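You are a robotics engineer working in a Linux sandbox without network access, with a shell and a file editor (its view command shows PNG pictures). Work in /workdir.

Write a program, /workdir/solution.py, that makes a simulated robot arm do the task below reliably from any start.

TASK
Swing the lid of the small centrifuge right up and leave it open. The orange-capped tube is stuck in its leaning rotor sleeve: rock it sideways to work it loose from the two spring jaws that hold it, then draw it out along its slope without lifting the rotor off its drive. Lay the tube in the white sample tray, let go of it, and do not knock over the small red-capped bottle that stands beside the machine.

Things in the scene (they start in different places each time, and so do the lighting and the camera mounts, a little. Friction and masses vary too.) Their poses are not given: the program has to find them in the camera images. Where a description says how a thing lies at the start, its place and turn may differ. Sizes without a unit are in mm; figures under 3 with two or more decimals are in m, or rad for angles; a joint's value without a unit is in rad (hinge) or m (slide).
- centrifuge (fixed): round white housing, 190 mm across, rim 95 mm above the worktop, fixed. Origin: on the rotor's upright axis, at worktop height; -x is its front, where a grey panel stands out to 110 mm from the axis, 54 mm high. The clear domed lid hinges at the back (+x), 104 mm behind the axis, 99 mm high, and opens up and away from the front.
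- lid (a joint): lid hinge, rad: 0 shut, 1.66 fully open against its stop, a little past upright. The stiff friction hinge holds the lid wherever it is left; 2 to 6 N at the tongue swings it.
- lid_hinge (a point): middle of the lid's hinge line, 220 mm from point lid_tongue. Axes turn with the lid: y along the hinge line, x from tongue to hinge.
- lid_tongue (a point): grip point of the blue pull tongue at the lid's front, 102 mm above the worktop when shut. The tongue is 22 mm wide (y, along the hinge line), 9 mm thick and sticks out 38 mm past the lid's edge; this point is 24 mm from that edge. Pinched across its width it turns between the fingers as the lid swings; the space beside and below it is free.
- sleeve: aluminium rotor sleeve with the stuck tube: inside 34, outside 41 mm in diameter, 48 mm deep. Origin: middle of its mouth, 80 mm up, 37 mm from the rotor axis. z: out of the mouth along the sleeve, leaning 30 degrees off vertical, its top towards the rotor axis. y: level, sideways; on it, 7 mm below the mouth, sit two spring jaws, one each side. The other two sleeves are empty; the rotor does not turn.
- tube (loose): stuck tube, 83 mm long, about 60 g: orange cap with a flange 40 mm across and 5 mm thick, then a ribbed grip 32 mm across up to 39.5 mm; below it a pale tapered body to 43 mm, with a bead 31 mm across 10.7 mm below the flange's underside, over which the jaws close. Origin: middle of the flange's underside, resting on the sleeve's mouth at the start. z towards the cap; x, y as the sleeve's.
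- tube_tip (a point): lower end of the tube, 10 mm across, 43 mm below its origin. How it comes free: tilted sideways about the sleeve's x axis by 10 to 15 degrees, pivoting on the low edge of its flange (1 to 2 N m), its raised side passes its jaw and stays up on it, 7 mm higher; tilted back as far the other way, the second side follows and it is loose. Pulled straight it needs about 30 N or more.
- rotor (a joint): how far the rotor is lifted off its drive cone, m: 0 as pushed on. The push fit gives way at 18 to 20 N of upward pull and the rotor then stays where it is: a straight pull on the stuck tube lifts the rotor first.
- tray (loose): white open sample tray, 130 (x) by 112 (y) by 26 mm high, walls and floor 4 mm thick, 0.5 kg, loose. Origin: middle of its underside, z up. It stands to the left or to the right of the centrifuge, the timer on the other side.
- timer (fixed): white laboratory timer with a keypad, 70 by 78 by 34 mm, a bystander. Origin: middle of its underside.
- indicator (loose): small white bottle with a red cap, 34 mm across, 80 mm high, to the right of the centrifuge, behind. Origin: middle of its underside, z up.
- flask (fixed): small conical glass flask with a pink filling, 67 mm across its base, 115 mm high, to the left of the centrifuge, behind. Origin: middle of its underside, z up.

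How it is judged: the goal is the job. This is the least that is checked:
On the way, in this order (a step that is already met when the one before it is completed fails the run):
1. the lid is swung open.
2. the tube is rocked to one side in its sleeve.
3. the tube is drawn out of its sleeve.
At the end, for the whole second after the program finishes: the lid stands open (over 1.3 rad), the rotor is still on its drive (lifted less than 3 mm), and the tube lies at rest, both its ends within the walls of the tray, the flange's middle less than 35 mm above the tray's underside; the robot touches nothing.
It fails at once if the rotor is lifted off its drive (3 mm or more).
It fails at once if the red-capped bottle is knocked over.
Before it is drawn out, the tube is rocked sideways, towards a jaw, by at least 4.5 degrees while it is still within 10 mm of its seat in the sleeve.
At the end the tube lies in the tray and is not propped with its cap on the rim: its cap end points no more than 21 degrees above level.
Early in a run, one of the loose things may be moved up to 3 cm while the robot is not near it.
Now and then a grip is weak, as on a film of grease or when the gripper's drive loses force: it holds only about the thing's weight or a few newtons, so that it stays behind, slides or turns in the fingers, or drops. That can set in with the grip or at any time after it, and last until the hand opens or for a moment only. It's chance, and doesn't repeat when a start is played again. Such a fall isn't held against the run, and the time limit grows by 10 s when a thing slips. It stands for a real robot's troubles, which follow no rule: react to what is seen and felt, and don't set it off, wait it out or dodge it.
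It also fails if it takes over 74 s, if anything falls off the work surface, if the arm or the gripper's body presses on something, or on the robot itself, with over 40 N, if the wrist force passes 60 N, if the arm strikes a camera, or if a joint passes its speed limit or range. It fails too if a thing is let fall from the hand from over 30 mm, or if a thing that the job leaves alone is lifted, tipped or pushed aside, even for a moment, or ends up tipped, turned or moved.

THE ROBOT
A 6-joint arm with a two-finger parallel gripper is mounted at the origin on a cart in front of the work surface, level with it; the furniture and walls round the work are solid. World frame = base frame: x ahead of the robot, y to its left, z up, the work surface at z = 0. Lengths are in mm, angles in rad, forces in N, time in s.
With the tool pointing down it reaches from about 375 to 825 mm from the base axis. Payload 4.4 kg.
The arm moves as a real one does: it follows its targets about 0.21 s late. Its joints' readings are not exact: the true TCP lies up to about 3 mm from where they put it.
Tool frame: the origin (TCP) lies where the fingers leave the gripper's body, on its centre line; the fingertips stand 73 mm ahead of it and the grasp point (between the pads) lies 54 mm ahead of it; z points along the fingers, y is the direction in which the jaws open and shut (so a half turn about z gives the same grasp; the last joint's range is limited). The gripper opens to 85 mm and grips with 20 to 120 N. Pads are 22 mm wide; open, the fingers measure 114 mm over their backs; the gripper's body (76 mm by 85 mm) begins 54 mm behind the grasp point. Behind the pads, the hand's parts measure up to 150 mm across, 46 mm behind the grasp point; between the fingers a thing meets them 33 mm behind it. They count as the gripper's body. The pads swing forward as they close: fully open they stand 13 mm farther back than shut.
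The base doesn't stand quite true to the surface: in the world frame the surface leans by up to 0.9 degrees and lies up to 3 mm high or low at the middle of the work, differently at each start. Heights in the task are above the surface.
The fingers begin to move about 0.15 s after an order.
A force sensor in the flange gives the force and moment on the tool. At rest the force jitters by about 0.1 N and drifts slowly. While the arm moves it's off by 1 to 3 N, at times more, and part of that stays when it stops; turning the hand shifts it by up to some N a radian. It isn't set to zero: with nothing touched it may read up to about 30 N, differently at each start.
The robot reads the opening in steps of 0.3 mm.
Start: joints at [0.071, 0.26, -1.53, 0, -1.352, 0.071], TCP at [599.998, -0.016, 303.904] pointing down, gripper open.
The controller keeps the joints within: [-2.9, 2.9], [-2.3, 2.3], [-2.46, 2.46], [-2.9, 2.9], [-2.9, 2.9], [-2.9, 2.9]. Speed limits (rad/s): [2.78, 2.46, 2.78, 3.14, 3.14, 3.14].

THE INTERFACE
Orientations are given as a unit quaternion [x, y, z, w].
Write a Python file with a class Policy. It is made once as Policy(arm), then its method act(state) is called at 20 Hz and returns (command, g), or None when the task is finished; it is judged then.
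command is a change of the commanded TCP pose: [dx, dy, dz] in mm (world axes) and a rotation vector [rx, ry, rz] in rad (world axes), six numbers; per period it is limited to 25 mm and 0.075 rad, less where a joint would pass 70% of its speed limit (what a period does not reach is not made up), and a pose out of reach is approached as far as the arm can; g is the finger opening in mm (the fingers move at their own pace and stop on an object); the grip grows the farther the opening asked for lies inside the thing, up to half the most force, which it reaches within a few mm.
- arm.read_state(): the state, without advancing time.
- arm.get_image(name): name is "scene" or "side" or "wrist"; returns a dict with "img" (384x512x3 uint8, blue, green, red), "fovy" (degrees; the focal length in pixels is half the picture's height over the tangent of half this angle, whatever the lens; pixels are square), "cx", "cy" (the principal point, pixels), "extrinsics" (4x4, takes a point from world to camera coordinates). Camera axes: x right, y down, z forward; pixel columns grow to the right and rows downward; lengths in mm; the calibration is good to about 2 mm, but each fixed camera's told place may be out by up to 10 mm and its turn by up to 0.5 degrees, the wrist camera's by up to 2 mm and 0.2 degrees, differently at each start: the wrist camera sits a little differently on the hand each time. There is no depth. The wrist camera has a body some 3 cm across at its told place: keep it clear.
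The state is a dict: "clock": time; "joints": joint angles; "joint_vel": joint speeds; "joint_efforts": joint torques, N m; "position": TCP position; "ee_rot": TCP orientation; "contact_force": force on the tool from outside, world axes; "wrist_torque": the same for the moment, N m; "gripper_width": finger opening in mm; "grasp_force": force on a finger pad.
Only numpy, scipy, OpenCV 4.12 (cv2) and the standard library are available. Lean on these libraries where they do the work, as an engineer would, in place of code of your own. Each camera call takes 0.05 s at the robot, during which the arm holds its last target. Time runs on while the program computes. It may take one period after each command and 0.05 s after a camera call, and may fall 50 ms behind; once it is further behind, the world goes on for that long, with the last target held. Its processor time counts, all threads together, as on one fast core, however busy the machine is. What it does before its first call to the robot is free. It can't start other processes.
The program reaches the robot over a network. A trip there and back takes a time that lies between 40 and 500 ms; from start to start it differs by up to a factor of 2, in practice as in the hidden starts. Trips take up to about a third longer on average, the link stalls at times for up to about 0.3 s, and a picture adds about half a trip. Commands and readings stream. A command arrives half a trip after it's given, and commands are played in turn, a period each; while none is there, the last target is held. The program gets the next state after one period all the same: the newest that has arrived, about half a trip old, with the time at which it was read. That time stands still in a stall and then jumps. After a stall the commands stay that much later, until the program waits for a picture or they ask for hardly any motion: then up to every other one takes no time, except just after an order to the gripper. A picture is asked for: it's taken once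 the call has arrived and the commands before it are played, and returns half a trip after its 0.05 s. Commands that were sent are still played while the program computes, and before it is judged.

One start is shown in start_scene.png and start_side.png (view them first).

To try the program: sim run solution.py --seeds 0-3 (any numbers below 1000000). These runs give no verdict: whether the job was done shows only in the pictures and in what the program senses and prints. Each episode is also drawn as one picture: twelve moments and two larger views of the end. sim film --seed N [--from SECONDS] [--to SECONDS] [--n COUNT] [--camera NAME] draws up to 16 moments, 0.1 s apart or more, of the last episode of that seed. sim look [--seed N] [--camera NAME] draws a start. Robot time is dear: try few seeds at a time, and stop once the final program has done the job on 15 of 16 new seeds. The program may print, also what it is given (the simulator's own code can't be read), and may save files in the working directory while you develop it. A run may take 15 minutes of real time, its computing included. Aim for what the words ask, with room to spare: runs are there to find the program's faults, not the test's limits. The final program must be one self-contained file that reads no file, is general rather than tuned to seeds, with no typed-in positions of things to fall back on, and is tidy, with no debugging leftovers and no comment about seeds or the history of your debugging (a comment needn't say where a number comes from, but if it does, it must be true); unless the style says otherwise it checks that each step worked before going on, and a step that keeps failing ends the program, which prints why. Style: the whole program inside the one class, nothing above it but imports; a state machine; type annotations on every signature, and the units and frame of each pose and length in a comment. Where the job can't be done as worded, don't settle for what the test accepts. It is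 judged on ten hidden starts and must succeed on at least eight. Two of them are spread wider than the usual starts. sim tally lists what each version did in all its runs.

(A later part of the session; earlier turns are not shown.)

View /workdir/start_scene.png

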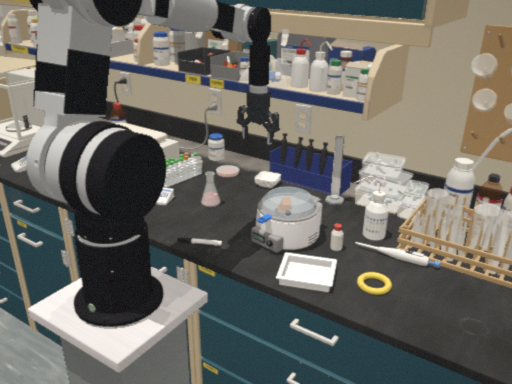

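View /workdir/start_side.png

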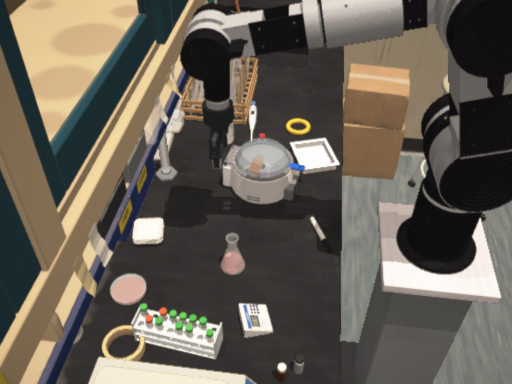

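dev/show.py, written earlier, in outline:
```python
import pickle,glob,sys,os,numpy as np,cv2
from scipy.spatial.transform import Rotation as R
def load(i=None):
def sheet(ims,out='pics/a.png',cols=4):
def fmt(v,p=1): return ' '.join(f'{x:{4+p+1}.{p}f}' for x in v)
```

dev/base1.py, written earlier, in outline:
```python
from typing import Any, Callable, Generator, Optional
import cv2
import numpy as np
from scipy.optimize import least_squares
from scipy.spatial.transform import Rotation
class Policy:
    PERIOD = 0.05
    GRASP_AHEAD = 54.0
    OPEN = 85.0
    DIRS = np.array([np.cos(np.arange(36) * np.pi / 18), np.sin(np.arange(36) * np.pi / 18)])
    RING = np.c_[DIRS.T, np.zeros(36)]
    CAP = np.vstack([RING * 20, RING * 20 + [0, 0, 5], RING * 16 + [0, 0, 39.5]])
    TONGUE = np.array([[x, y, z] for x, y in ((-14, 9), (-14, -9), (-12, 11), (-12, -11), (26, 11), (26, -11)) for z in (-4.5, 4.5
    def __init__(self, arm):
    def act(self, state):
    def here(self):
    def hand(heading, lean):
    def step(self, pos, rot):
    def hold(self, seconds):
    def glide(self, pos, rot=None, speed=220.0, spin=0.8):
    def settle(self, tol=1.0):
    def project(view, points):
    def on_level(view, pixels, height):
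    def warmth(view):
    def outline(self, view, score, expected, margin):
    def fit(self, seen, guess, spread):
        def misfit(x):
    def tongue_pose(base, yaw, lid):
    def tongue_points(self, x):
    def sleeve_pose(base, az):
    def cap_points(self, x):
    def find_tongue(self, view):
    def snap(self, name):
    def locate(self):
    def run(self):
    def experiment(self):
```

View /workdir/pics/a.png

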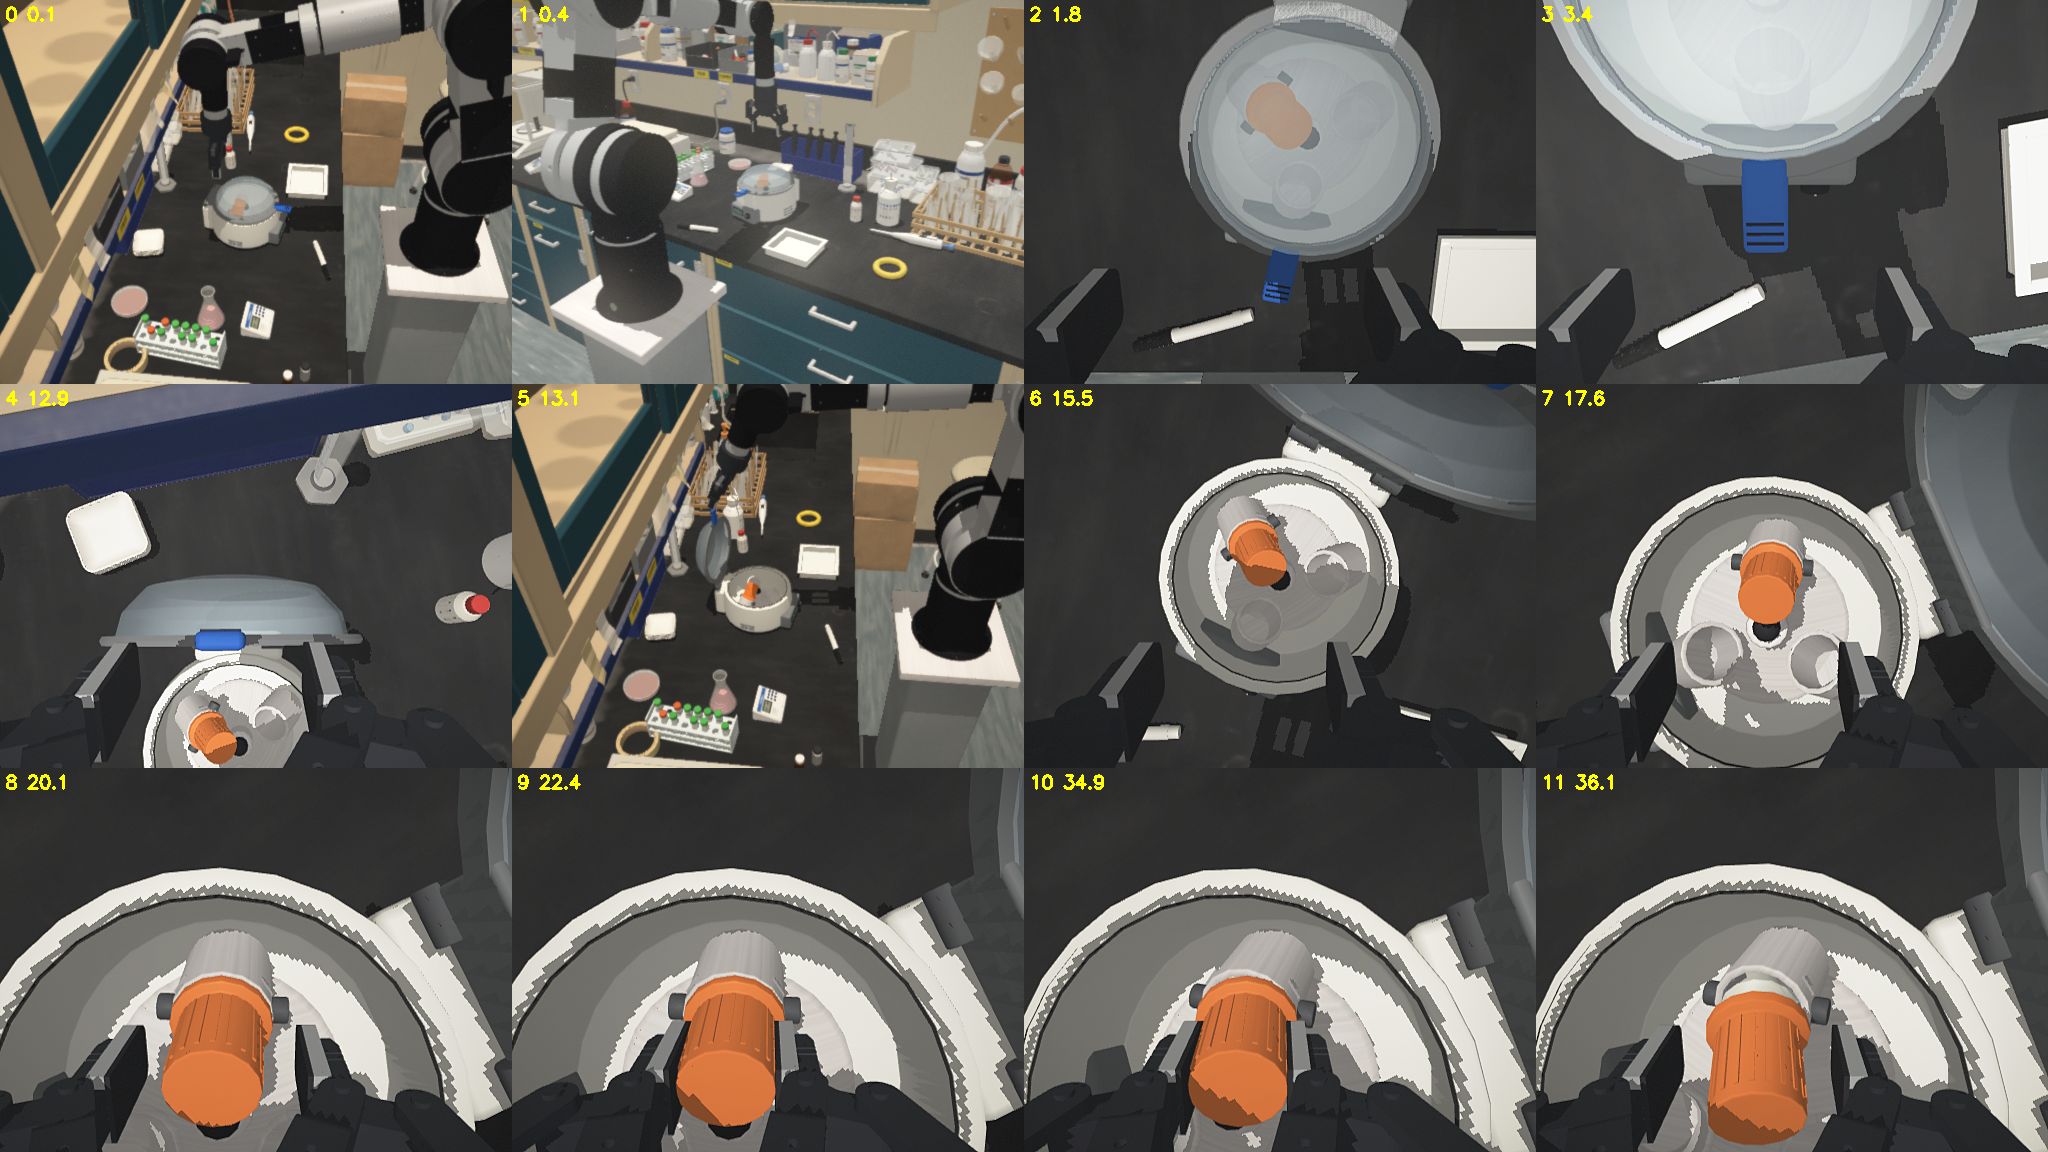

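```bash
cd /workdir; cat > dev/d4.py <<'E'
import sys; sys.path.insert(0,'dev')
from show import *
from base1 import Policy
np.set_printoptions(precision=2)
P=Policy.__new__(Policy); ims,log,marks,ex=load('215893205'); sl,mouth=ex['sl'],ex['mouth']
def model(x): return mouth+sl.apply(x[:3]+R.from_rotvec([x[3],x[4],0]).apply(P.CAP))
for i in (6,7,8,9,10,11):
    v=ims[i][1]; o=P.outline(v,P.warmth(v),model(np.zeros(5)),40)
    if o is None: continue
    x,e=P.fit([(v,model,o)],np.zeros(5),np.array([20,20,20,1,1])); print(i,x[:3],np.degrees(x[3:]),e)
x=ex['x']
for i in (2,3):
    v=ims[i][1]; o=P.outline(v,-P.warmth(v),P.tongue_points(x),15); print((P.project(v,P.tongue_points(x))@P.DIRS).max(0)-o)
a=[cv2.resize(ims[3][1]['img'][140:270,165:295],(650,650),interpolation=cv2.INTER_CUBIC),cv2.resize(ims[10][1]['img'][150:384,100:334],(650,650),interpolation=cv2.INTER_CUBIC),cv2.resize(ims[11][1]['img'][150:384,100:334],(650,650),interpolation=cv2.INTER_CUBIC)]
cv2.imwrite('pics/a.png',np.hstack(a))
E
python3 dev/d4.py
```

View /workdir/pics/a.png

```text
6 [-0.33  0.28  0.87] [ 0.16  1.66] 0.1914242340906531
7 [-0.29 -0.14 -0.50] [ 0.15  0.76] 0.20286830789094926
8 [ 0.15 -0.42  0.28] [-0.12  0.04] 0.2977989280514505
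9 [ 0.23 -0.96 -0.39] [-0.09 -1.65] 0.3334748590901316
10 [ 1.13 -1.33  3.39] [12.90 -2.28] 0.29903277337095224
11 [-2.14 -1.25  7.35] [ 17.24 -13.60] 0.2562207905223738
[ 1.84  1.84  1.23  1.49  1.43  1.07  0.43  0.37  0.29  0.19 -1.08 -1.01 -0.98 -0.94 -1.00 -0.77 -0.59 -0.53 -0.47 -0.77  0.43  1.42  1.59  1.70  1.75  1.74  1.67  1.54  1.00  1.68  1.83  1.91  1.93
  1.89  1.77  1.59]
[ 0.26 -0.35 -0.37 -0.52 -0.92 -1.08 -0.47 -0.36 -0.53 -0.68 -0.59 -0.21  0.04  0.02  0.65  1.34  1.98  2.08  1.33  0.68 -0.99 -2.67 -3.78 -4.79 -5.66 -6.37 -7.36 -8.22 -7.32 -5.93 -4.83 -3.60 -2.38
 -1.23 -0.05  0.66]
```

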